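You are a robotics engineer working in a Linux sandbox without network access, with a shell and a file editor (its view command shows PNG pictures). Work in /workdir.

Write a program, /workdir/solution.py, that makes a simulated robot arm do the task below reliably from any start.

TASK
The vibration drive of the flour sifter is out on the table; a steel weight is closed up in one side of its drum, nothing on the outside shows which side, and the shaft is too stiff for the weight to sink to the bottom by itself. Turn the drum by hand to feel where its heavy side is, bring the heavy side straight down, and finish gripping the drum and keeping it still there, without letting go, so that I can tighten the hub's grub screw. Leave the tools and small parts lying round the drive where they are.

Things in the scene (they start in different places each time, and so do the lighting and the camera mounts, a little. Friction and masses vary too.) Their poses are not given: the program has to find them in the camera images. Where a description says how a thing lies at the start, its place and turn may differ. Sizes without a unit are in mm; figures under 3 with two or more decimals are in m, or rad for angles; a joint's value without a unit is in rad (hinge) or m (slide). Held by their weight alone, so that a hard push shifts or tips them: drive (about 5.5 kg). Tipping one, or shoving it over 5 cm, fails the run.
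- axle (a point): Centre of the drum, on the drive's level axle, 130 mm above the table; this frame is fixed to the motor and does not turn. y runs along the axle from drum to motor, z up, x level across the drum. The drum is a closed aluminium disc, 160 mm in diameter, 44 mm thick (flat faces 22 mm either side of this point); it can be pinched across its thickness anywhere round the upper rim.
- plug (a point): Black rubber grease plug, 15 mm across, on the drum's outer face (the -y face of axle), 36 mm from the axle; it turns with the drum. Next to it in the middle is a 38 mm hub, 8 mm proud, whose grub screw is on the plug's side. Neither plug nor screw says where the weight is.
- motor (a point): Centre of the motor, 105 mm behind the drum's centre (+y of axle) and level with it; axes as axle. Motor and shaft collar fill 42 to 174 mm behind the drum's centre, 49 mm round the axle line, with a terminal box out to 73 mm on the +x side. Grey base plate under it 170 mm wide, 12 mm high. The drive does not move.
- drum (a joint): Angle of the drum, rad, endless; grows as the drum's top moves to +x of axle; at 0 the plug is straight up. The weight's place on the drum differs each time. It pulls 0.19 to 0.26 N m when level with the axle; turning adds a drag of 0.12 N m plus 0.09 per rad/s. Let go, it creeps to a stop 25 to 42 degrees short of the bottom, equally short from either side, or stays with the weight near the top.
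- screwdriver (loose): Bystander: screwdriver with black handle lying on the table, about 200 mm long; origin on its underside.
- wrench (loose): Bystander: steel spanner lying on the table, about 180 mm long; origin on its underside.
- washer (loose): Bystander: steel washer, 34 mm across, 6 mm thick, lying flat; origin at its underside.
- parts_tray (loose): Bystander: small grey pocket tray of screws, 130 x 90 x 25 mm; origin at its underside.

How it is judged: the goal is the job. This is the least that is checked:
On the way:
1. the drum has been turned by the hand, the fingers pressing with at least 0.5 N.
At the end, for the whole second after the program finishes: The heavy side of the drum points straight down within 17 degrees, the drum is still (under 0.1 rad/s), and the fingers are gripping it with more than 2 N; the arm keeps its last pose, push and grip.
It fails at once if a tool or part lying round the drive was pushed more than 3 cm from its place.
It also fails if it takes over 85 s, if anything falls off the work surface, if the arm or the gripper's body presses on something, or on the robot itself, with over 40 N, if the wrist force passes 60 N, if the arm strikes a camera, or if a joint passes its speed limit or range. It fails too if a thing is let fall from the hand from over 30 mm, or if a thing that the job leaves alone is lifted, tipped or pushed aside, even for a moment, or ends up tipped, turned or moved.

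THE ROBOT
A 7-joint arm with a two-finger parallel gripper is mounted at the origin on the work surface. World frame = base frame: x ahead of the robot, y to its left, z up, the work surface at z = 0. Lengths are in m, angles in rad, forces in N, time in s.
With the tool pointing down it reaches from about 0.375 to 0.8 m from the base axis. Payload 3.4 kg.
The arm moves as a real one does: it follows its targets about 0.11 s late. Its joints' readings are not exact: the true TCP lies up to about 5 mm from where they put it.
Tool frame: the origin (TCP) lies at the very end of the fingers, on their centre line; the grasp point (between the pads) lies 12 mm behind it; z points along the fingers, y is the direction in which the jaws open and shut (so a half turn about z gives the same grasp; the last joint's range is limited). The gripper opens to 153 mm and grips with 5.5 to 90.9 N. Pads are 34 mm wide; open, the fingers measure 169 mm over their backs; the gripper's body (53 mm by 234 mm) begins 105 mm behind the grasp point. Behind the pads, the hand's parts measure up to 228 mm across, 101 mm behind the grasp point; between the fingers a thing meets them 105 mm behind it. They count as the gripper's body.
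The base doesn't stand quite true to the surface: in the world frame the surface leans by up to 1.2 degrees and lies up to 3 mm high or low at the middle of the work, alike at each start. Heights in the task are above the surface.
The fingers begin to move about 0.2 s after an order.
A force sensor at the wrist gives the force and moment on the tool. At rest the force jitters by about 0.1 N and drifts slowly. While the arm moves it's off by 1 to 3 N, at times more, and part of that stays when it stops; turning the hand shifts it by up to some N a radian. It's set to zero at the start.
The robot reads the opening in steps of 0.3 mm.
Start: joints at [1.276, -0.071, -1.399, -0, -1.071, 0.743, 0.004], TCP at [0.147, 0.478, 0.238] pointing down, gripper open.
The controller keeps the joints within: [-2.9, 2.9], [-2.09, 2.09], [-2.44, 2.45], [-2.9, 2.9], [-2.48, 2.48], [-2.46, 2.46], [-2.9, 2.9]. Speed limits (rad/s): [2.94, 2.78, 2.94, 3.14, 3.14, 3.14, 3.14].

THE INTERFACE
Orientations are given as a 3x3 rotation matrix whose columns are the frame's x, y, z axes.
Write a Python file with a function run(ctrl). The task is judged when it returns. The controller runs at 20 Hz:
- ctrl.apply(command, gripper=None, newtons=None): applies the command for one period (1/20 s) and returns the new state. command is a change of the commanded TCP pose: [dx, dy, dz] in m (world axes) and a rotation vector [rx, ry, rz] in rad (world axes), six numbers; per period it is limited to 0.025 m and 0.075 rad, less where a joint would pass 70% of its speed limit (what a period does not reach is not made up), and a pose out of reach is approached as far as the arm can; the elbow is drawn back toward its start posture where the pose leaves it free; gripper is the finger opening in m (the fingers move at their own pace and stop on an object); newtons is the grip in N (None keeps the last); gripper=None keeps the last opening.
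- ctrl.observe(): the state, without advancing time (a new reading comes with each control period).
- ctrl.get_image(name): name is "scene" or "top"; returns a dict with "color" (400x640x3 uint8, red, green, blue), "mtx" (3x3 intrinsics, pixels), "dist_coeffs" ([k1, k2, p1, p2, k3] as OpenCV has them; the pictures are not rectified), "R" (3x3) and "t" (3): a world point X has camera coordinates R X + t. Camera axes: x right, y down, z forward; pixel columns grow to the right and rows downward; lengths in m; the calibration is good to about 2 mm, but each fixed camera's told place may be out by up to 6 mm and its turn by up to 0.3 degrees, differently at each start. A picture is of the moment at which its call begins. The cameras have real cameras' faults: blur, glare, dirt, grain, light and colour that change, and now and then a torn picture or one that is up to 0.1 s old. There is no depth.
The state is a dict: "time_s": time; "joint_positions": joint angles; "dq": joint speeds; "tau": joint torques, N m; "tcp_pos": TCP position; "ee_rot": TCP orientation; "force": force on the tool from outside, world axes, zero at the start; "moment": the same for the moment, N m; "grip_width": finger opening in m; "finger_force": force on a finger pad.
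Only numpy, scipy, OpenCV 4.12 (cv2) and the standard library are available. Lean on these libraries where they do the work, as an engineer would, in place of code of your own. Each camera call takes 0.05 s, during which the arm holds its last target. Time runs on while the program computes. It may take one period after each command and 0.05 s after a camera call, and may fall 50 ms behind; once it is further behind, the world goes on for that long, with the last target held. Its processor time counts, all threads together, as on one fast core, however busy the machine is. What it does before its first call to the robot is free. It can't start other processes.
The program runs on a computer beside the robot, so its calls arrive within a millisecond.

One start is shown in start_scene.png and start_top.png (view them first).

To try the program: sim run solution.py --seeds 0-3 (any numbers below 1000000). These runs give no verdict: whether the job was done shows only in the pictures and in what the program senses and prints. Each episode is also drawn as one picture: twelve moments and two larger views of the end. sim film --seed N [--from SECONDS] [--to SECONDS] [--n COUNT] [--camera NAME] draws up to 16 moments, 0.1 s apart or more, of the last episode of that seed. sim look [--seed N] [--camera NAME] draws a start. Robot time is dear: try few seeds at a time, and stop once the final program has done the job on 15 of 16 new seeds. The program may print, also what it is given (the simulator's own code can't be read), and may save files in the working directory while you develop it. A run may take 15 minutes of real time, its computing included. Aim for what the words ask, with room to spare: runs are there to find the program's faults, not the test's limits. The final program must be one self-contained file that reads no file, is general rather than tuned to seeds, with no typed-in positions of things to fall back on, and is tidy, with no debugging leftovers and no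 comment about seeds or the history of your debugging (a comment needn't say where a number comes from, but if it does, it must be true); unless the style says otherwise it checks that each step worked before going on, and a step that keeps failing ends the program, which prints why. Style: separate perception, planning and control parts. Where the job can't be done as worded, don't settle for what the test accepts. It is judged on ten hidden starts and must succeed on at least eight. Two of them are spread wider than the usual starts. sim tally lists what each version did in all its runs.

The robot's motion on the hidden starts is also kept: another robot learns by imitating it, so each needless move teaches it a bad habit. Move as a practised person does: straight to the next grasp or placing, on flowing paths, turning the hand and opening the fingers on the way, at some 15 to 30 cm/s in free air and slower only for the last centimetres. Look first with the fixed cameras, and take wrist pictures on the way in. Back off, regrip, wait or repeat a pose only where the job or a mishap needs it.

View /workdir/start_scene.png

View /workdir/start_top.png

```bash
cd /workdir; ls -la; sim --help; nproc; python3 -c "import matplotlib; print('mpl')"
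```

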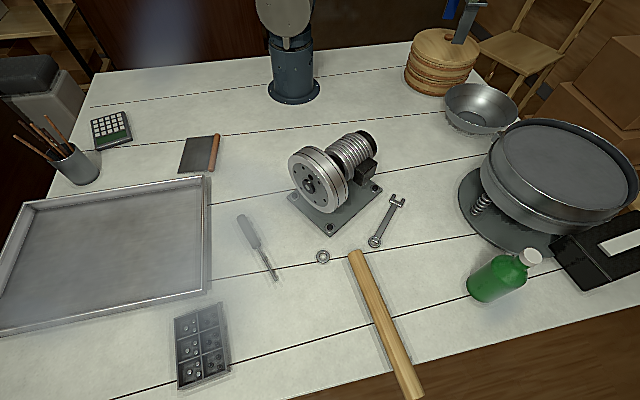

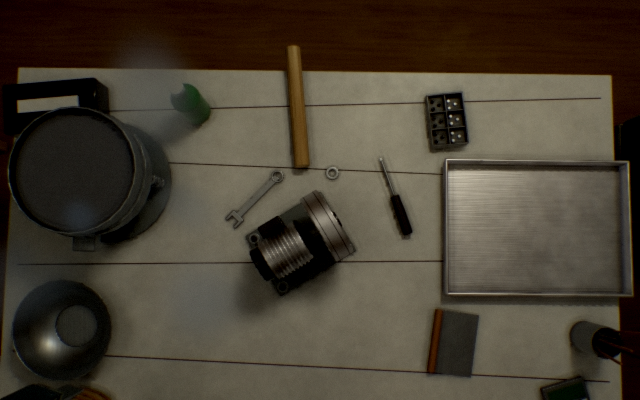

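```text
total 700
drwxr-xr-x  3 agent agent   4096 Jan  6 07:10 .
drwxr-xr-x 23 root  root    4096 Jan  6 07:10 ..
drwxr-xr-x  2 agent agent   4096 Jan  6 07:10 pics
-rw-r--r--  1 agent agent 376110 Jan  1  1970 start_scene.png
-rw-r--r--  1 agent agent 324569 Jan  1  1970 start_top.png
usage: sim [-h] {run,look,film,tally} ...

positional arguments:
  {run,look,film,tally}

options:
  -h, --help            show this help message and exit
4
Traceback (most recent call last):
  File "<string>", line 1, in <module>
    import matplotlib; print('mpl')
    ^^^^^^^^^^^^^^^^^
ModuleNotFoundError: No module named 'matplotlib'
```

```bash
cd /workdir; for c in run look film tally; do sim $c --help; done; ls pics; sim tally; python3 -c "import scipy,numpy,cv2;print(scipy.__version__,numpy.__version__,cv2.__version__)"
```

```text
usage: sim run [-h] [--seeds SEEDS] [--film] program

positional arguments:
  program

options:
  -h, --help     show this help message and exit
  --seeds SEEDS
  --film
usage: sim look [-h] [--seed SEED] [--camera CAMERA]

options:
  -h, --help       show this help message and exit
  --seed SEED
  --camera CAMERA
usage: sim film [-h] [--seed SEED] [--from START] [--to STOP] [--n N]
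                [--camera CAMERA]

options:
  -h, --help       show this help message and exit
  --seed SEED
  --from START
  --to STOP
  --n N
  --camera CAMERA
usage: sim tally [-h] [program]

positional arguments:
  program

options:
  -h, --help  show this help message and exit
no runs yet
1.16.1 2.3.5 4.12.0
```

```bash
cd /workdir; mkdir -p data; cat > cap.py <<'E'
import pickle, glob, numpy as np
def run(ctrl):
    s=ctrl.observe()
    ims=[ctrl.get_image(n) for _ in range(3) for n in ("scene","top")]
    k=len(glob.glob('/workdir/data/cap*.pkl'))
    pickle.dump((s,ims),open('/workdir/data/cap%02d.pkl'%k,'wb'))
    np.set_printoptions(precision=4,suppress=True)
    print(k)
    if k==0:
        print(s)
    for i in ims[:2]: print(i['mtx'].ravel()[[0,2,4,5]],i['dist_coeffs'],-i['R'].T@i['t'],i['R'][2])
E
time sim run cap.py --seeds 0-11
```

```text
seed 0: ran (1.6 s)
  peaks (forces smoothed over 0.04 s; joint_speed as a share of its limit): {'wrist_N': 0.03, 'joint_speed': 0.0}
  printed:
    3
    [280.5926 319.5    280.5926 199.5   ] [ 0.003  -0.0001  0.      0.      0.    ] [ 0.957  -0.154   0.6348] [-0.5553  0.1854 -0.8107]
    [507.7778 325.9444 507.7778 210.8333] [-0.0038  0.      0.      0.      0.    ] [ 0.4909 -0.0384  1.2655] [ 0.0989  0.0086 -0.9951]
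seed 1: ran (1.6 s)
  peaks (forces smoothed over 0.04 s; joint_speed as a share of its limit): {'wrist_N': 0.03, 'joint_speed': 0.0}
  printed:
    0
    {'time_s': 0.0, 'joint_positions': array([ 1.2757, -0.0705, -1.3995,  0.0001, -1.0712,  0.7428,  0.0037]), 'dq': array([-0.001 , -0.    ,  0.0014,  0.0008,  0.0008,  0.0012,  0.0007]), 'tau': array([ -0.6119, -37.2425,  41.2778,  -1.9268,   3.3082,   0.0449,
             0.0555]), 'tcp_pos': array([0.147 , 0.4774, 0.2378]), 'ee_rot': array([[-0.2943, -0.9557, -0.0005],
           [-0.9557,  0.2943, -0.0014],
           [ 0.0015,  0.0001, -1.    ]]), 'force': array([0., 0., 0.]), 'moment': array([ 0.0022, -0.0051,  0.0015]), 'finger_force': 0.0, 'grip_width': 0.152978}
    [280.5926 319.5    280.5926 199.5   ] [ 0.003  -0.0001  0.      0.      0.    ] [ 0.9412 -0.1333  0.6356] [-0.5068  0.1552 -0.848 ]
    [507.7778 325.9444 507.7778 210.8333] [-0.0038  0.      0.      0.      0.    ] [ 0.49   -0.0176  1.2475] [ 0.1027 -0.0169 -0.9946]
seed 2: ran (1.6 s)
  peaks (forces smoothed over 0.04 s; joint_speed as a share of its limit): {'wrist_N': 0.03, 'joint_speed': 0.0}
  printed:
    2
    [280.5926 319.5    280.5926 199.5   ] [ 0.003  -0.0001  0.      0.      0.    ] [ 0.9295 -0.1278  0.6299] [-0.5283  0.187  -0.8282]
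    [507.7778 325.9444 507.7778 210.8333] [-0.0038  0.      0.      0.      0.    ] [ 0.4878 -0.0463  1.2486] [ 0.0961  0.0378 -0.9947]
seed 3: ran (1.6 s)
  peaks (forces smoothed over 0.04 s; joint_speed as a share of its limit): {'wrist_N': 0.03, 'joint_speed': 0.0}
  printed:
    1
    [280.5926 319.5    280.5926 199.5   ] [ 0.003  -0.0001  0.      0.      0.    ] [ 0.9465 -0.128   0.6303] [-0.5503  0.1506 -0.8212]
    [507.7778 325.9444 507.7778 210.8333] [-0.0038  0.      0.      0.      0.    ] [ 0.5172 -0.05    1.2811] [ 0.0584  0.0132 -0.9982]
seed 4: ran (1.6 s)
  peaks (forces smoothed over 0.04 s; joint_speed as a share of its limit): {'wrist_N': 0.03, 'joint_speed': 0.0}
  printed:
    5
    [280.5926 319.5    280.5926 199.5   ] [ 0.003  -0.0001  0.      0.      0.    ] [ 0.9699 -0.1373  0.6242] [-0.6136  0.1634 -0.7725]
    [507.7778 325.9444 507.7778 210.8333] [-0.0038  0.      0.      0.      0.    ] [ 0.507  -0.047   1.2709] [ 0.098   0.0073 -0.9952]
seed 5: ran (1.6 s)
  peaks (forces smoothed over 0.04 s; joint_speed as a share of its limit): {'wrist_N': 0.03, 'joint_speed': 0.0}
  printed:
    4
    [280.5926 319.5    280.5926 199.5   ] [ 0.003  -0.0001  0.      0.      0.    ] [ 0.9691 -0.1328  0.6314] [-0.5655  0.1573 -0.8096]
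    [507.7778 325.9444 507.7778 210.8333] [-0.0038  0.      0.      0.      0.    ] [ 0.4943 -0.0388  1.2788] [ 0.0892  0.0005 -0.996 ]
seed 6: ran (1.6 s)
  peaks (forces smoothed over 0.04 s; joint_speed as a share of its limit): {'wrist_N': 0.03, 'joint_speed': 0.0}
  printed:
    6
    [280.5926 319.5    280.5926 199.5   ] [ 0.003  -0.0001  0.      0.      0.    ] [ 0.9591 -0.1261  0.6399] [-0.5634  0.1525 -0.812 ]
    [507.7778 325.9444 507.7778 210.8333] [-0.0038  0.      0.      0.      0.    ] [ 0.4856 -0.0336  1.2457] [ 0.1172 -0.0038 -0.9931]
seed 7: ran (1.6 s)
  peaks (forces smoothed over 0.04 s; joint_speed as a share of its limit): {'wrist_N': 0.03, 'joint_speed': 0.0}
  printed:
    7
    [280.5926 319.5    280.5926 199.5   ] [ 0.003  -0.0001  0.      0.      0.    ] [ 0.9318 -0.1474  0.6104] [-0.5299  0.1853 -0.8275]
    [507.7778 325.9444 507.7778 210.8333] [-0.0038  0.      0.      0.      0.    ] [ 0.475  -0.0385  1.2561] [ 0.1153  0.0238 -0.993 ]
seed 8: ran (1.6 s)
  peaks (forces smoothed over 0.04 s; joint_speed as a share of its limit): {'wrist_N': 0.03, 'joint_speed': 0.0}
  printed:
    9
    [280.5926 319.5    280.5926 199.5   ] [ 0.003  -0.0001  0.      0.      0.    ] [ 0.9563 -0.115   0.6291] [-0.5685  0.1205 -0.8138]
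    [507.7778 325.9444 507.7778 210.8333] [-0.0038  0.      0.      0.      0.    ] [ 0.4904 -0.0243  1.2818] [ 0.0969 -0.0017 -0.9953]
seed 9: ran (1.6 s)
  peaks (forces smoothed over 0.04 s; joint_speed as a share of its limit): {'wrist_N': 0.03, 'joint_speed': 0.0}
  printed:
    8
    [280.5926 319.5    280.5926 199.5   ] [ 0.003  -0.0001  0.      0.      0.    ] [ 0.9283 -0.134   0.6386] [-0.5381  0.2071 -0.8171]
    [507.7778 325.9444 507.7778 210.8333] [-0.0038  0.      0.      0.      0.    ] [ 0.505  -0.0435  1.2641] [ 0.1009  0.0246 -0.9946]
seed 10: ran (1.6 s)
  peaks (forces smoothed over 0.04 s; joint_speed as a share of its limit): {'wrist_N': 0.03, 'joint_speed': 0.0}
  printed:
    10
    [280.5926 319.5    280.5926 199.5   ] [ 0.003  -0.0001  0.      0.      0.    ] [ 0.9675 -0.1406  0.6123] [-0.5605  0.1665 -0.8113]
    [507.7778 325.9444 507.7778 210.8333] [-0.0038  0.      0.      0.      0.    ] [ 0.4866 -0.0455  1.2682] [ 0.1031  0.0374 -0.994 ]
seed 11: ran (1.6 s)
  peaks (forces smoothed over 0.04 s; joint_speed as a share of its limit): {'wrist_N': 0.03, 'joint_speed': 0.0}
  printed:
    11
    [280.5926 319.5    280.5926 199.5   ] [ 0.003  -0.0001  0.      0.      0.    ] [ 0.939  -0.1392  0.6431] [-0.512   0.1919 -0.8373]
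    [507.7778 325.9444 507.7778 210.8333] [-0.0038  0.      0.      0.      0.    ] [ 0.5018 -0.0373  1.2815] [ 0.0674  0.0228 -0.9975]
12 run

real	0m14.644s
user	0m0.024s
sys	0m0.004s
```

```bash
cd /workdir; cat > mont.py <<'E'
import pickle,glob,cv2,numpy as np
fs=sorted(glob.glob('data/cap*.pkl'))[:12]
for j,n in enumerate(('scene','top')):
    T=[]
    for f in fs:
        s,ims=pickle.load(open(f,'rb'))
        im=ims[j]['color'][:,:,::-1]
        c=im[80:290,210:450] if j==0 else im[130:340,190:430]
        T.append(cv2.resize(c,None,fx=2,fy=2,interpolation=cv2.INTER_CUBIC))
    cv2.imwrite(f'm_{n}.png',np.vstack([np.hstack(T[i:i+4]) for i in (0,4,8)]))
E
python3 mont.py; ls pics
```

View /workdir/m_scene.png

View /workdir/m_top.png

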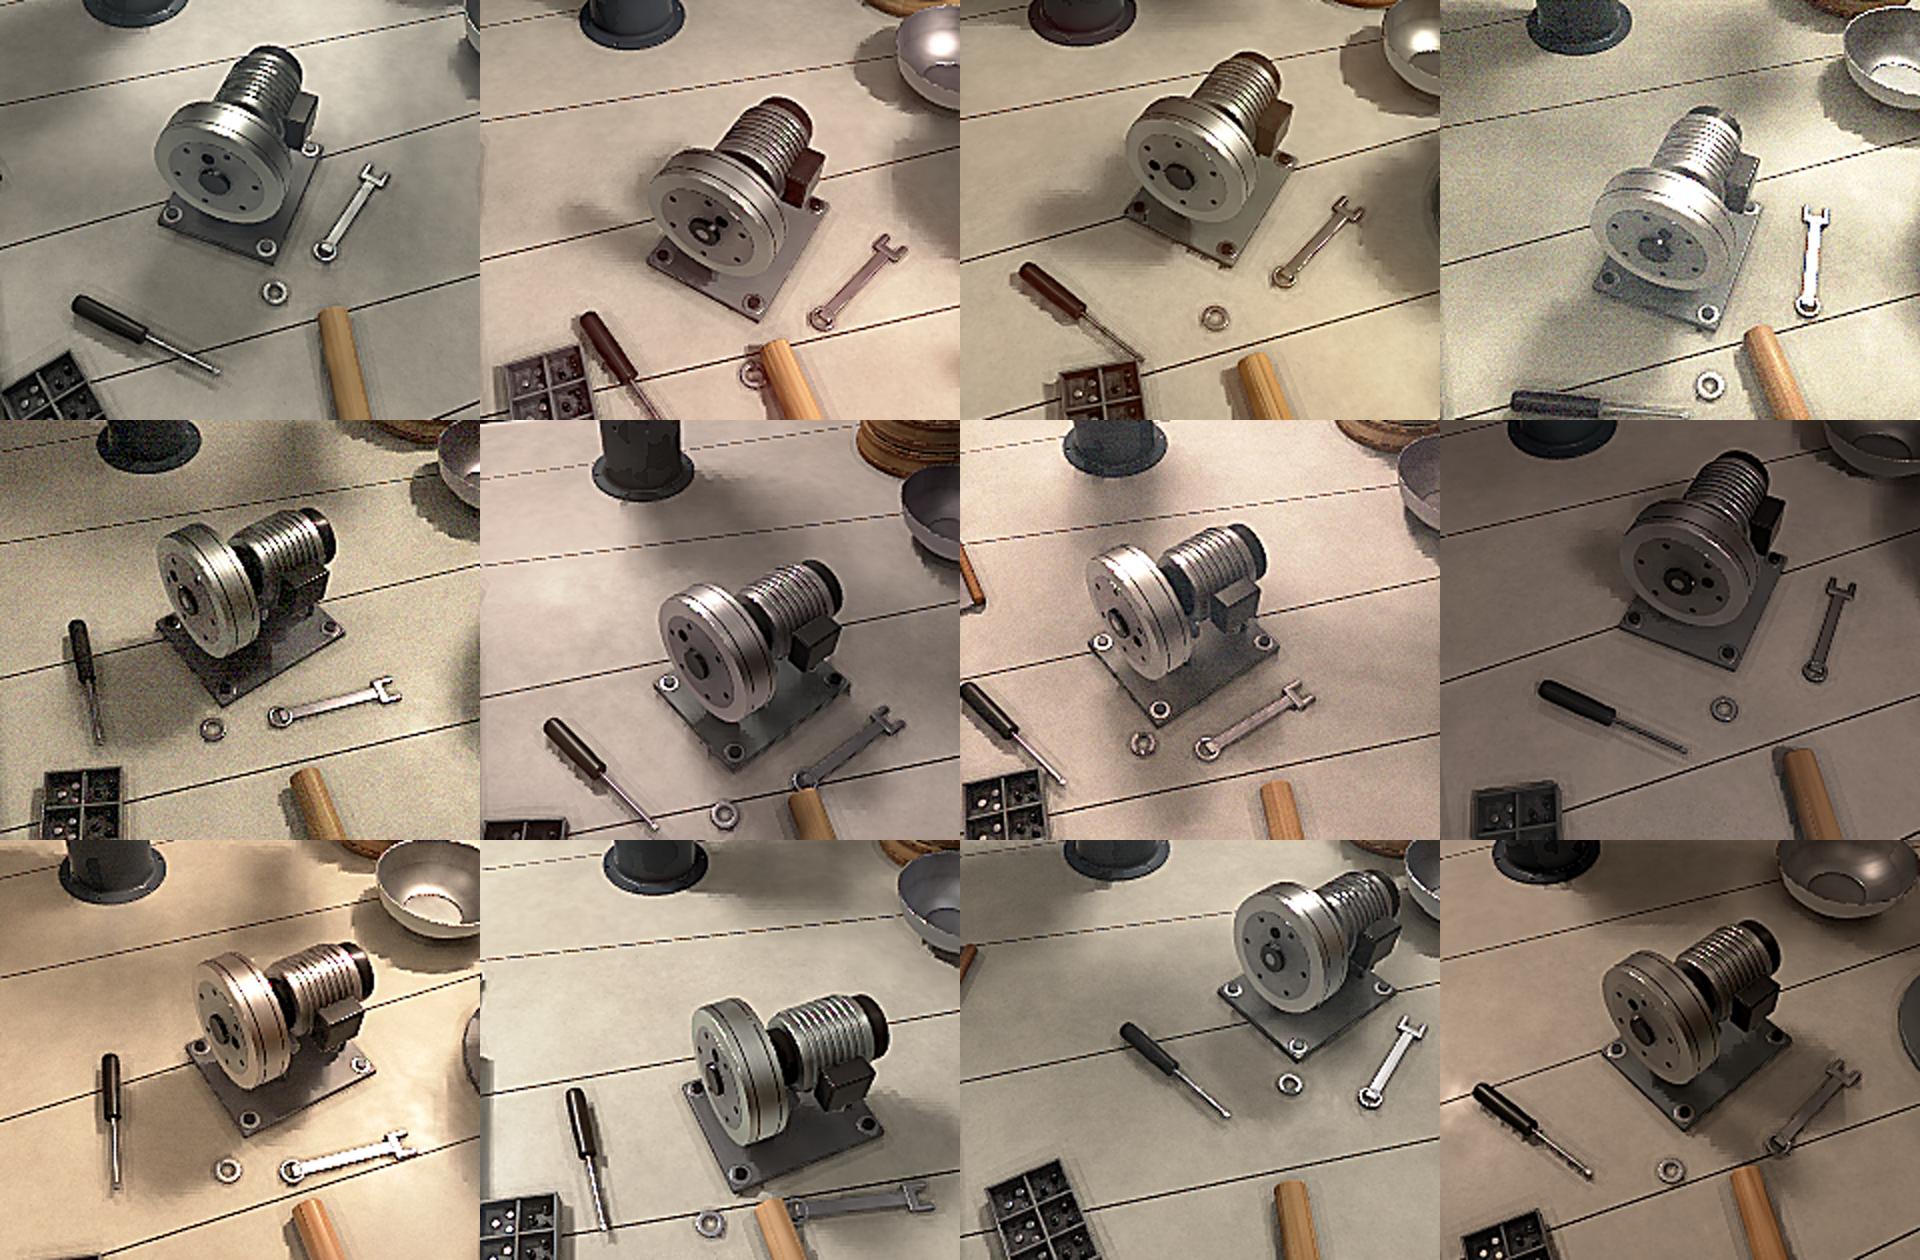

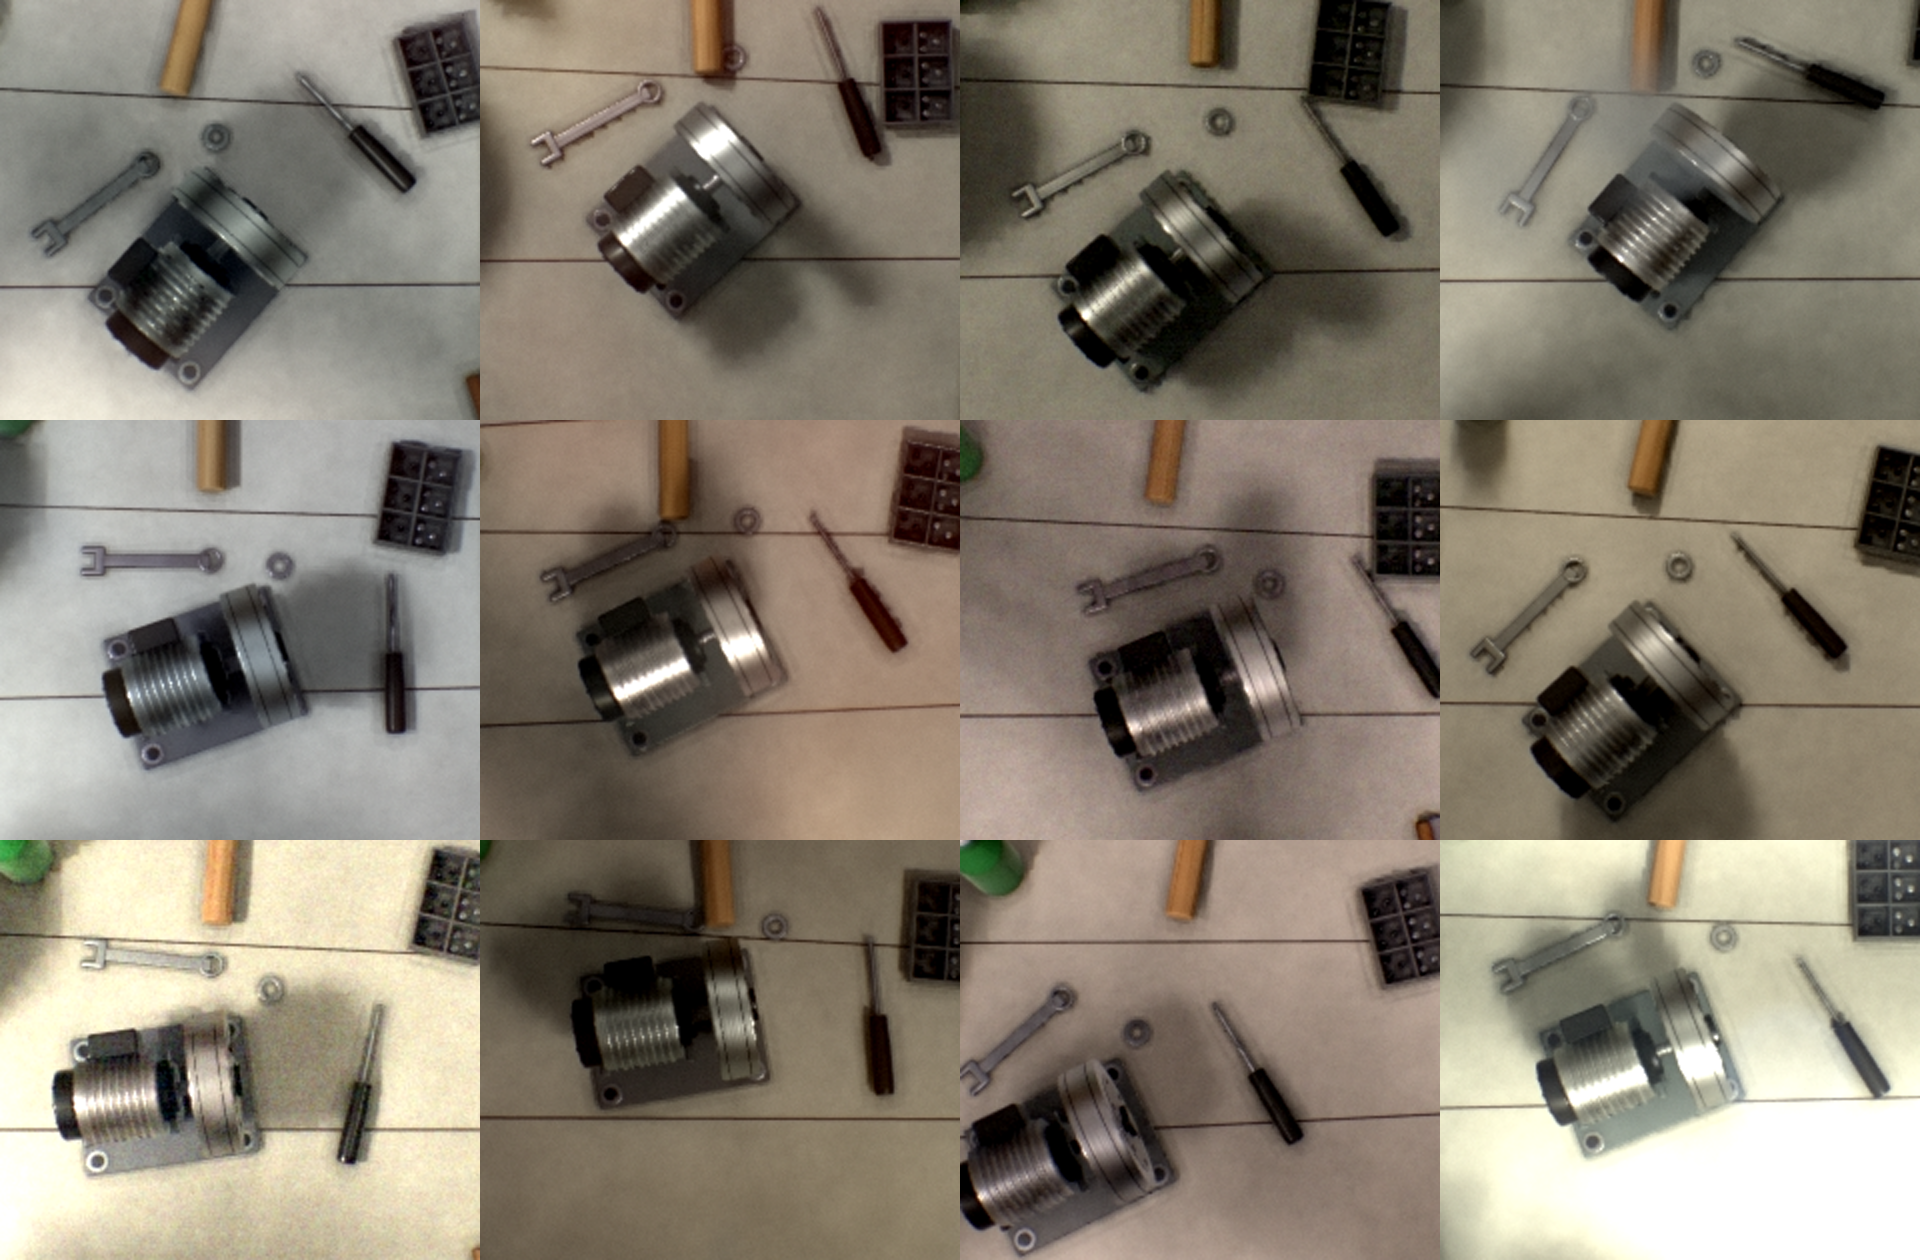

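```bash
cd /workdir; cat > z.py <<'E'
import pickle,cv2,numpy as np
T=[]
for k,(a,b) in ((5,((270,130),(220,175))),(8,((285,120),(205,195)))):
    s,ims=pickle.load(open('data/cap%02d.pkl'%k,'rb'))
    r=[]
    for j,o in enumerate((a,b)):
        im=np.mean([i['color'] for i in ims[j::2]],0)[:,:,::-1]
        c=im[o[1]:o[1]+130,o[0]:o[0]+150]; c=(255*(c/c.max())**.7).astype(np.uint8)
        r.append(cv2.resize(c,None,fx=6,fy=6,interpolation=cv2.INTER_CUBIC))
    T.append(np.hstack(r))
cv2.imwrite('z.png',np.vstack(T))
E
python3 z.py; sim look --seed 5; ls pics
```

View /workdir/z.png

```text
picture: /workdir/pics/look_1.png
look_1.png
```

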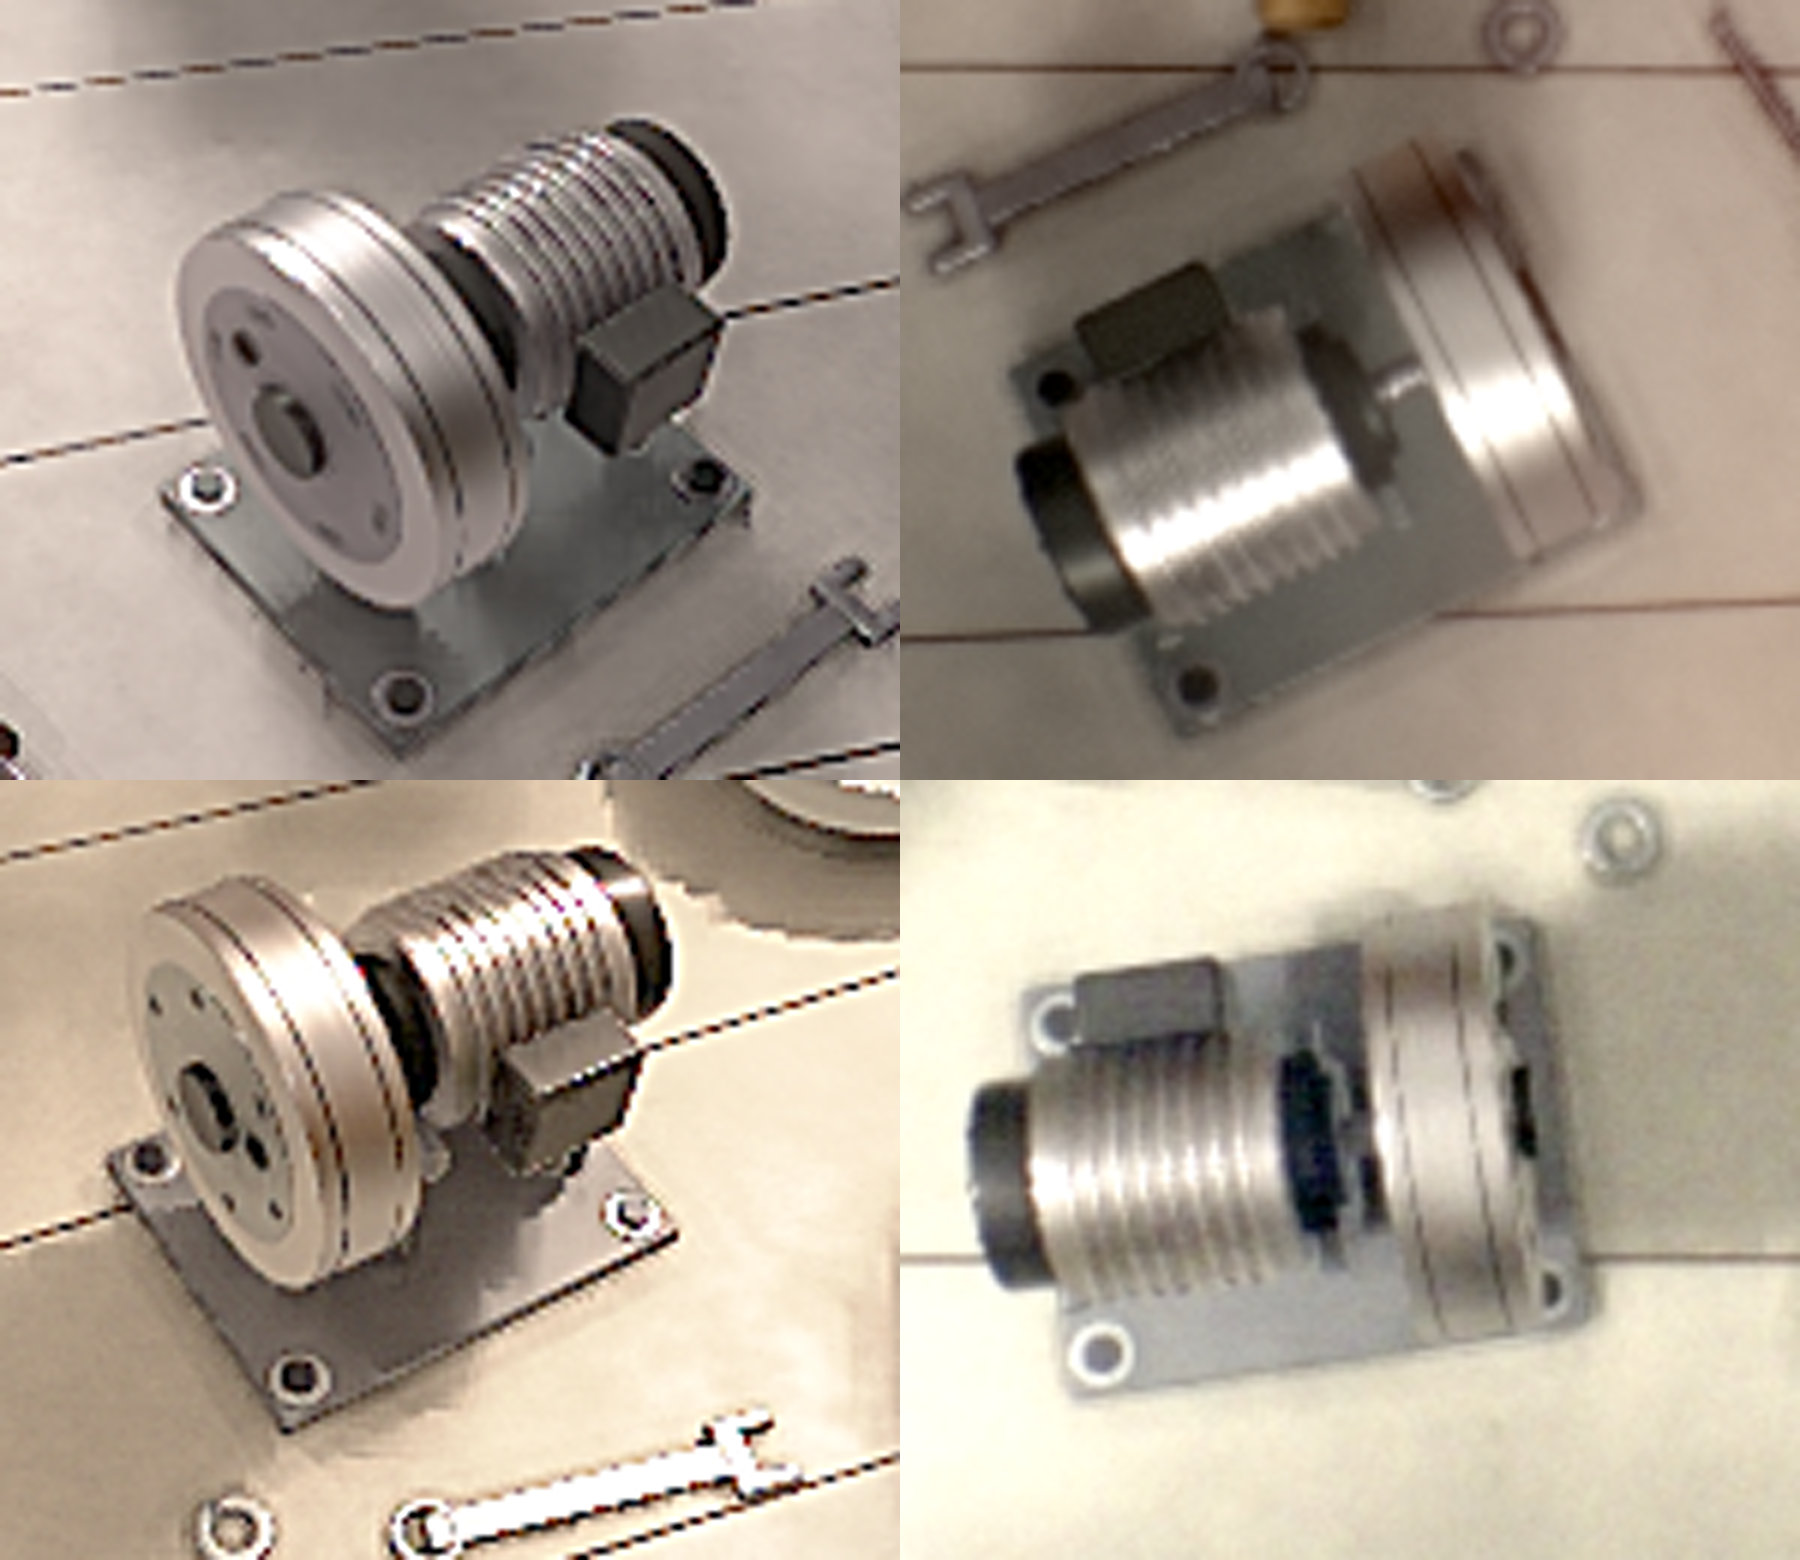

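```bash
cd /workdir; cat > g.py <<'E'
import pickle,cv2,numpy as np
np.set_printoptions(precision=1,suppress=True)
def ray(im,px):
    n=cv2.undistortPoints(np.array([[px]],float),im['mtx'],np.array(im['dist_coeffs']))[0,0]
    return -im['R'].T@im['t'], im['R'].T@np.r_[n,1]
def atz(im,px,z):
    c,d=ray(im,px); return c+d*(z-c[2])/d[2]
s,ims=pickle.load(open('data/cap08.pkl','rb'))
S=lambda x,y:((x+.5)/6-.5+285,(y-780+.5)/6-.5+120)
T=lambda x,y:((x-900+.5)/6-.5+205,(y-780+.5)/6-.5+195)
C=np.array([atz(ims[1],T(*p),.012) for p in [(1022,990),(1540,915),(1585,1318),(1068,1395)]])
ey=(C[0]+C[3]-C[1]-C[2]); ey/=np.linalg.norm(ey); ex=np.cross(ey,[0,0,1]); R=np.c_[ex,ey,[0,0,1]]
o=atz(ims[1],T(1428,1122),.21); o[2]=.13
print(o*1e3,np.degrees(np.arctan2(ey[1],ey[0])))
L=lambda p:(R.T@(p-o))*1e3
print('plate',[L(c) for c in C])
for n,p,z in [('bolt',(1100,1355),.02),('groove',(1393,1127),.21),('groove',(1462,1117),.21),('capend',(968,1190),.17),('capstart',(1030,1182),.175),('capside',(1020,1082),.13),('capside',(1030,1287),.13),('finfront',(1280,1145),.175),('finside',(1150,1300),.13),
 ('box',(1072,975),.155),('box',(1218,957),.155),('box',(1225,1022),.155),('box',(1080,1042),.155)]:
    print(n,L(atz(ims[1],T(*p),z)))
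for n,p,z in [('pl',(108,1160),.012),('pl',(283,1420),.012),('pl',(677,1235),.012),('hub',(203,1110),.13),('box',(533,1093),.155),('box',(643,1048),.155),('box',(503,1055),.155),('boxlo',(525,1178),.105)]:
    print(n,L(atz(ims[0],S(*p),z)))
E
python3 g.py
```

View /workdir/pics/look_1.png

```text
[525.9  50.3 130. ] 99.26710751698303
plate [array([  85. ,  175.7, -118. ]), array([  84.4,  -40.8, -118. ]), array([ -81.4,  -35.7, -118. ]), array([ -82. ,  177.6, -118. ])]
bolt [ -67.6  161.  -110. ]
groove [ 0.  12.2 80. ]
groove [  0.  -11.9  80. ]
capend [  1.2 170.5  40. ]
capstart [  0.6 146.9  45. ]
capside [ 39.6 155.8   0. ]
capside [-36.3 161.5   0. ]
finfront [ 0.7 56.5 45. ]
finside [-47.5 117.9   0. ]
box [ 74.  126.6  25. ]
box [72.7 72.6 25. ]
box [48.7 73.2 25. ]
box [ 49.2 126.7  25. ]
pl [ -87.9  -37.4 -118. ]
pl [  74.   -36.9 -118. ]
pl [  77.6  172.8 -118. ]
hub [ -6.6 -32.4   0. ]
box [64.4 70.9 25. ]
box [ 66.1 121.9  25. ]
box [43.1 72.1 25. ]
boxlo [ 68.4  74.5 -25. ]
```

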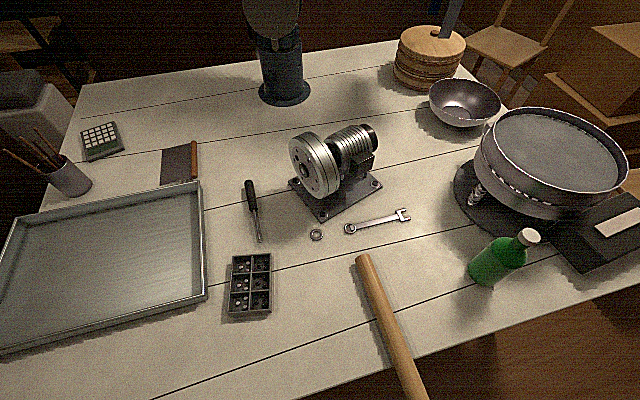

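```bash
cd /workdir; cat > perc.py <<'E'
import cv2
import numpy as np
from scipy.ndimage import maximum_filter
from scipy.optimize import minimize
from scipy.spatial.transform import Rotation

cv2.setNumThreads(1)

# The drive, in the axle frame (m).
AXLE_HEIGHT = 0.130
DRUM_RADIUS = 0.080
DRUM_HALF = 0.022
PLUG_RADIUS = 0.036
CYLINDERS = ((-0.022, 0.022, 0.080), (0.056, 0.148, 0.048), (0.148, 0.172, 0.039))  # y0, y1, r
TERMINAL_BOX = np.array([[0.045, 0.073, -0.025], [0.073, 0.127, 0.025]])
PLATE = np.array([[-0.085, -0.038, -0.118], [0.085, 0.176, -0.118]])
REACH = (0.375, 0.8)


def axle_frame(yaw):
    """Axes of the axle frame for an axle that runs along the heading `yaw`."""
    return Rotation.from_euler("z", yaw - np.pi / 2).as_matrix()


class View:
    """A fixed camera's picture: rectified, in log brightness so that lighting matters little."""

    def __init__(self, shots):
        shot = shots[0]
        grey = np.median([cv2.cvtColor(s["color"], cv2.COLOR_RGB2GRAY) for s in shots], axis=0)
        grey = cv2.undistort(grey.astype(np.float32), shot["mtx"], np.asarray(shot["dist_coeffs"]))
        self.image = np.log(grey + np.float32(0.15 * np.median(grey) + 1))
        self.matrix = (shot["mtx"] @ np.c_[shot["R"], shot["t"]]).astype(np.float32)
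        self.eye = -shot["R"].T @ shot["t"]
        self._gradients = {}

    def project(self, points):
        h = points @ self.matrix[:, :3].T + self.matrix[:, 3]
        return h[..., :2] / h[..., 2:]

    def gradient(self, blur):
        """Brightness gradient, saturated so that glints count no more than plain edges."""
        if blur not in self._gradients:
            smooth = cv2.GaussianBlur(self.image, (0, 0), blur)
            g = np.dstack([cv2.Sobel(smooth, cv2.CV_32F, *d) for d in ((1, 0), (0, 1))]) * (blur / 8)
            self._gradients[blur] = g / (np.hypot(g[..., :1], g[..., 1:]) + 0.08)
        return self._gradients[blur]


def drive_edges(eye, step):
    """The drive's edges seen from `eye` (axle frame): points, tangents, and for each point
    a direction toward its brighter side (zero where either side may be the brighter)."""
    parts = []

    def line(a, b, bright=(0, 0, 0)):
        a, b = np.array(a, float), np.array(b, float)
        length = np.linalg.norm(b - a)
        n = max(2, round(length / step))
        points = a + np.outer((np.arange(n) + 0.5) / n, b - a)
        parts.append(np.broadcast_arrays(points, (b - a) / length, np.array(bright, float)))

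    def circle(y, r, outward=0, along=0):
        a = np.linspace(0, 2 * np.pi, round(2 * np.pi * r / step), endpoint=False)
        radial = np.c_[np.sin(a), 0 * a, np.cos(a)]
        parts.append((r * radial + [0, y, 0], np.c_[np.cos(a), 0 * a, -np.sin(a)],
                      outward * radial + [0, along, 0]))

    (x0, y0, z), (x1, y1, _) = PLATE
    for x in (x0, x1):
        line((x, y0, z), (x, y1, z), (x, 0, 0))
    for y in (y0, y1):
        line((x0, y, z), (x1, y, z), (0, y, 0))
    (x0, y0, z0), (x1, y1, z1) = TERMINAL_BOX
    line((x0, y0, z1), (x0, y1, z1), (-1, 0, 0))
    line((x0, y0, z1), (x1, y0, z1))
    line((x0, y1, z1), (x1, y1, z1), (0, 1, 0))
    line((x1, y0, z0), (x1, y1, z0), (1, 0, -1))
    circle(-DRUM_HALF, DRUM_RADIUS)
    circle(DRUM_HALF, DRUM_RADIUS)
    circle(0.148, 0.046, along=-1)
    circle(0.172, 0.039, along=1)
    if -eye[1] > 0.25 * np.linalg.norm(eye):  # the drum's face is in view
        circle(-DRUM_HALF - 0.001, 0.056, outward=1)
        circle(-DRUM_HALF - 0.005, 0.019, outward=1)
    for (y0, y1, r), dark in zip(CYLINDERS, (0, 0, 1)):
        for side in (-1, 1):
            a = np.arctan2(eye[0], eye[2]) + side * np.arccos(r / np.hypot(eye[0], eye[2]))
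            x, z = r * np.sin(a), r * np.cos(a)
            line((x, y0, z), (x, y1, z), (dark * x, 0, dark * z))

    points, tangents, bright = (np.vstack(p) for p in zip(*parts))
    toward = (eye - points) / np.linalg.norm(eye - points, axis=1, keepdims=True)
    ray = points[:, None] + toward[:, None] * np.geomspace(0.004, 0.3, 24)[:, None]
    radius = np.hypot(ray[..., 0], ray[..., 2])
    hidden = np.all((ray > TERMINAL_BOX[0] + 5e-4) & (ray < TERMINAL_BOX[1] - 5e-4), axis=2)
    for y0, y1, r in CYLINDERS:
        hidden |= (ray[..., 1] > y0) & (ray[..., 1] < y1) & (radius < r - 5e-4)
    seen = ~hidden.any(axis=1)
    return points[seen], tangents[seen], bright[seen]


class EdgeTemplate:
    """The drive's edges as one view sees them near a pose (x, y, yaw)."""

    def __init__(self, view, pose, step):
        self.view = view
        frame, centre = axle_frame(pose[2]), np.r_[pose[:2], AXLE_HEIGHT]
        self.points, tangents, bright = drive_edges(frame.T @ (view.eye - centre), step)

        def pixels(shift):
            return view.project((self.points + 1e-3 * shift) @ frame.T + centre)

        along = pixels(tangents) - pixels(0)
        along /= np.linalg.norm(along, axis=1, keepdims=True)
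        across = along[:, ::-1] * [1, -1]
        self.signed = bright.any(axis=1)
        across[np.sum(across * (pixels(bright) - pixels(0)), axis=1) < 0] *= -1
        self.across, self.yaw = across.astype(np.float32), pose[2]

    def score(self, places, yaw, blur):
        """How well the picture's edges match, for the drive at each (x, y) of `places`."""
        c, s = np.cos(yaw), np.sin(yaw)
        m = self.view.matrix
        body = (self.points @ [[s, -c, 0], [c, s, 0], [0, 0, 1]] + [0, 0, AXLE_HEIGHT]) @ m[:, :3].T + m[:, 3]
        shift = np.atleast_2d(places) @ m[:, :2].T
        u, v, w = (np.add.outer(shift[:, i].astype(np.float32), body[:, i].astype(np.float32)) for i in range(3))
        g = cv2.remap(self.view.gradient(blur), u / w, v / w, cv2.INTER_LINEAR)
        across = g[..., 0] * self.across[:, 0] + g[..., 1] * self.across[:, 1]
        along = g[..., 0] * self.across[:, 1] - g[..., 1] * self.across[:, 0]
        return np.mean(np.where(self.signed, across, np.abs(across)) - 0.7 * np.abs(along), axis=1)


def square_grid(half, step):
    ticks = np.arange(-half, half + step / 2, step)
    return np.stack(np.meshgrid(ticks, ticks), axis=-1).reshape(-1, 2)


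def rough_poses(view, count=8):
    """The best few (x, y, yaw) of a search over the arm's reach in the top view."""
    grid = square_grid(REACH[1], 0.0125)
    distance = np.linalg.norm(grid, axis=1)
    usable = (distance > REACH[0]) & (distance < REACH[1]) & (grid[:, 0] > np.abs(grid[:, 1]))
    middle = grid[usable].mean(axis=0)
    yaws = np.radians(np.arange(0, 360, 10))
    scores = np.array([EdgeTemplate(view, np.r_[middle, yaw], 0.02).score(grid[usable], yaw, 2.5) for yaw in yaws])
    places, poses = grid[usable], []
    for _ in range(count):
        i, j = np.unravel_index(scores.argmax(), scores.shape)
        poses.append(np.r_[places[j], yaws[i]])
        scores[np.ix_(np.cos(yaws - yaws[i]) > 0.97, np.linalg.norm(places - places[j], axis=1) < 0.02)] = -1
    return poses


def local_search(view, pose):
    """Best score and pose on a grid round `pose`."""
    template = EdgeTemplate(view, pose, 0.01)
    places, yaws = pose[:2] + square_grid(0.018, 0.003), pose[2] + np.radians(np.arange(-9, 10, 3))
    scores = np.array([template.score(places, yaw, 1.2) for yaw in yaws])
    i, j = np.unravel_index(scores.argmax(), scores.shape)
    return scores[i, j], np.r_[places[j], yaws[i]]


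def polish(view, pose):
    template = EdgeTemplate(view, pose, 0.004)
    fit = minimize(lambda p: -template.score(p[:2], p[2], 0.9)[0], pose, method="Nelder-Mead",
                   options={"initial_simplex": pose + np.diag([0.002, 0.002, 0.02, 0])[:, :3], "xatol": 3e-4, "fatol": 1e-3})
    return -fit.fun, fit.x


def fit_drive(top, scene):
    fits = [[local_search(view, pose) for view in (top, scene)] for pose in rough_poses(top)]
    best = max(fits, key=lambda pair: pair[0][0] + pair[1][0])
    start = (best[0][1] + best[1][1]) / 2
    return [polish(view, local_search(view, start)[1]) for view in (top, scene)], sorted((round(float(p[0][0]+p[1][0]),2),round(np.degrees(p[0][1][2]))) for p in fits)[::-1]
E
cat > tp.py <<'E'
import pickle,glob,time,sys
from perc import *
np.set_printoptions(precision=1,suppress=True)
T=[]
for f in sorted(glob.glob('data/cap*.pkl')):
    s,ims=pickle.load(open(f,'rb'))
    t=time.process_time()
    V=[View(ims[1::2]),View(ims[0::2])]
    r,al=fit_drive(*V)
    u=[1e3,1e3,57.3]
    print(f,'%.2fs'%(time.process_time()-t),'%.2f %.2f'%(r[0][0],r[1][0]),r[0][1]*u,(r[1][1]-r[0][1])*u,al)
    for v,(sc,p),im in zip(V,r,(ims[1],ims[0])):
        e=EdgeTemplate(v,p,.005); uv=v.project(e.points@axle_frame(p[2]).T+np.r_[p[:2],.13])
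        o=(uv.mean(0)-[65,60]).astype(int)
        c=im['color'][o[1]:o[1]+120,o[0]:o[0]+130,::-1]; c=(255*(c/c.max())**.7).astype(np.uint8)
        c=cv2.resize(c,None,fx=3.6,fy=3.6,interpolation=cv2.INTER_CUBIC)
        for q in (uv-o+.5)*3.6-.5: cv2.circle(c,tuple(q.round().astype(int).tolist()),1,(0,0,255),-1)
        T.append(c)
cv2.imwrite('z.png',np.vstack([np.hstack(T[i:i+4]) for i in range(0,16,4)]))
E
OMP_NUM_THREADS=1 python3 tp.py
```

View /workdir/z.png

```text
data/cap00.pkl 0.27s 0.34 0.41 [532.2   0.7 139.3] [11.2 -7.3 -0.1] [(0.79, 140), (0.45, 137), (0.32, 230), (0.31, 230), (0.28, 229), (0.25, 50), (0.24, 320), (0.2, 219)]
data/cap01.pkl 0.26s 0.35 0.40 [579.  -14.4 133.6] [5.3 4.4 0. ] [(0.78, 133), (0.77, 134), (0.3, 273), (0.28, 93), (0.26, 223), (0.24, 313), (0.21, 0), (0.17, 140)]
data/cap02.pkl 0.27s 0.45 0.39 [513.5  31.6 132.1] [-4.6  0.4 -0.4] [(0.84, 133), (0.81, 131), (0.3, 87), (0.29, 90), (0.25, 229), (0.2, 313), (0.2, 157), (0.17, 141)]
data/cap03.pkl 0.26s 0.34 0.29 [602.4 -31.3 140.6] [ 0.3 -0.1 -0. ] [(0.67, 140), (0.65, 141), (0.28, 50), (0.27, 230), (0.25, 231), (0.23, 136), (0.22, 50), (0.22, 50)]
data/cap04.pkl 0.26s 0.37 0.43 [513.7 -22.6 108.9] [ 3.9 -0.7 -0.1] [(0.8, 110), (0.55, 106), (0.31, 270), (0.25, 200), (0.24, 133), (0.24, 130), (0.23, 290), (0.23, 17)]
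data/cap05.pkl 0.25s 0.33 0.37 [572.9 -13.  115. ] [-0.8 -0.6 -0.3] [(0.71, 114), (0.62, 113), (0.31, 267), (0.24, 204), (0.2, 174), (0.16, 203), (0.13, 347), (0.13, 230)]
data/cap06.pkl 0.25s 0.40 0.31 [525.6 -63.3 113.1] [1.5 0.3 0.1] [(0.76, 113), (0.72, 114), (0.36, 20), (0.35, 293), (0.34, 203), (0.29, 203), (0.28, 204), (0.28, 17)]
data/cap07.pkl 0.25s 0.42 0.47 [510.6  32.  134.5] [1.6 4.8 0.2] [(0.9, 134), (0.87, 136), (0.3, 226), (0.3, 224), (0.24, 316), (0.24, 267), (0.24, -3), (0.23, 44)]
data/cap08.pkl 0.25s 0.30 0.33 [526.6  47.3  99.6] [-5.5 -2.  -0.7] [(0.64, 100), (0.55, 96), (0.28, 270), (0.27, 193), (0.22, 170), (0.22, 139), (0.19, 353), (0.17, 7)]
data/cap09.pkl 0.25s 0.43 0.45 [593.3   0.2 100.8] [11.6  0.5  0.3] [(0.85, 100), (0.84, 101), (0.35, 190), (0.29, 87), (0.28, 20), (0.27, 191), (0.26, 283), (0.24, 96)]
data/cap10.pkl 0.25s 0.38 0.39 [462.7 140.7 114.1] [7.4 3.  0. ] [(0.77, 114), (0.76, 113), (0.33, 106), (0.24, 269), (0.22, 26), (0.21, 204), (0.16, 24), (0.1, 280)]
data/cap11.pkl 0.24s 0.29 0.44 [535.3  12.7 110.4] [10.6 -4.7  1.6] [(0.74, 110), (0.44, 109), (0.39, 293), (0.3, 124), (0.25, 203), (0.23, 0), (0.22, 203), (0.18, 23)]
```

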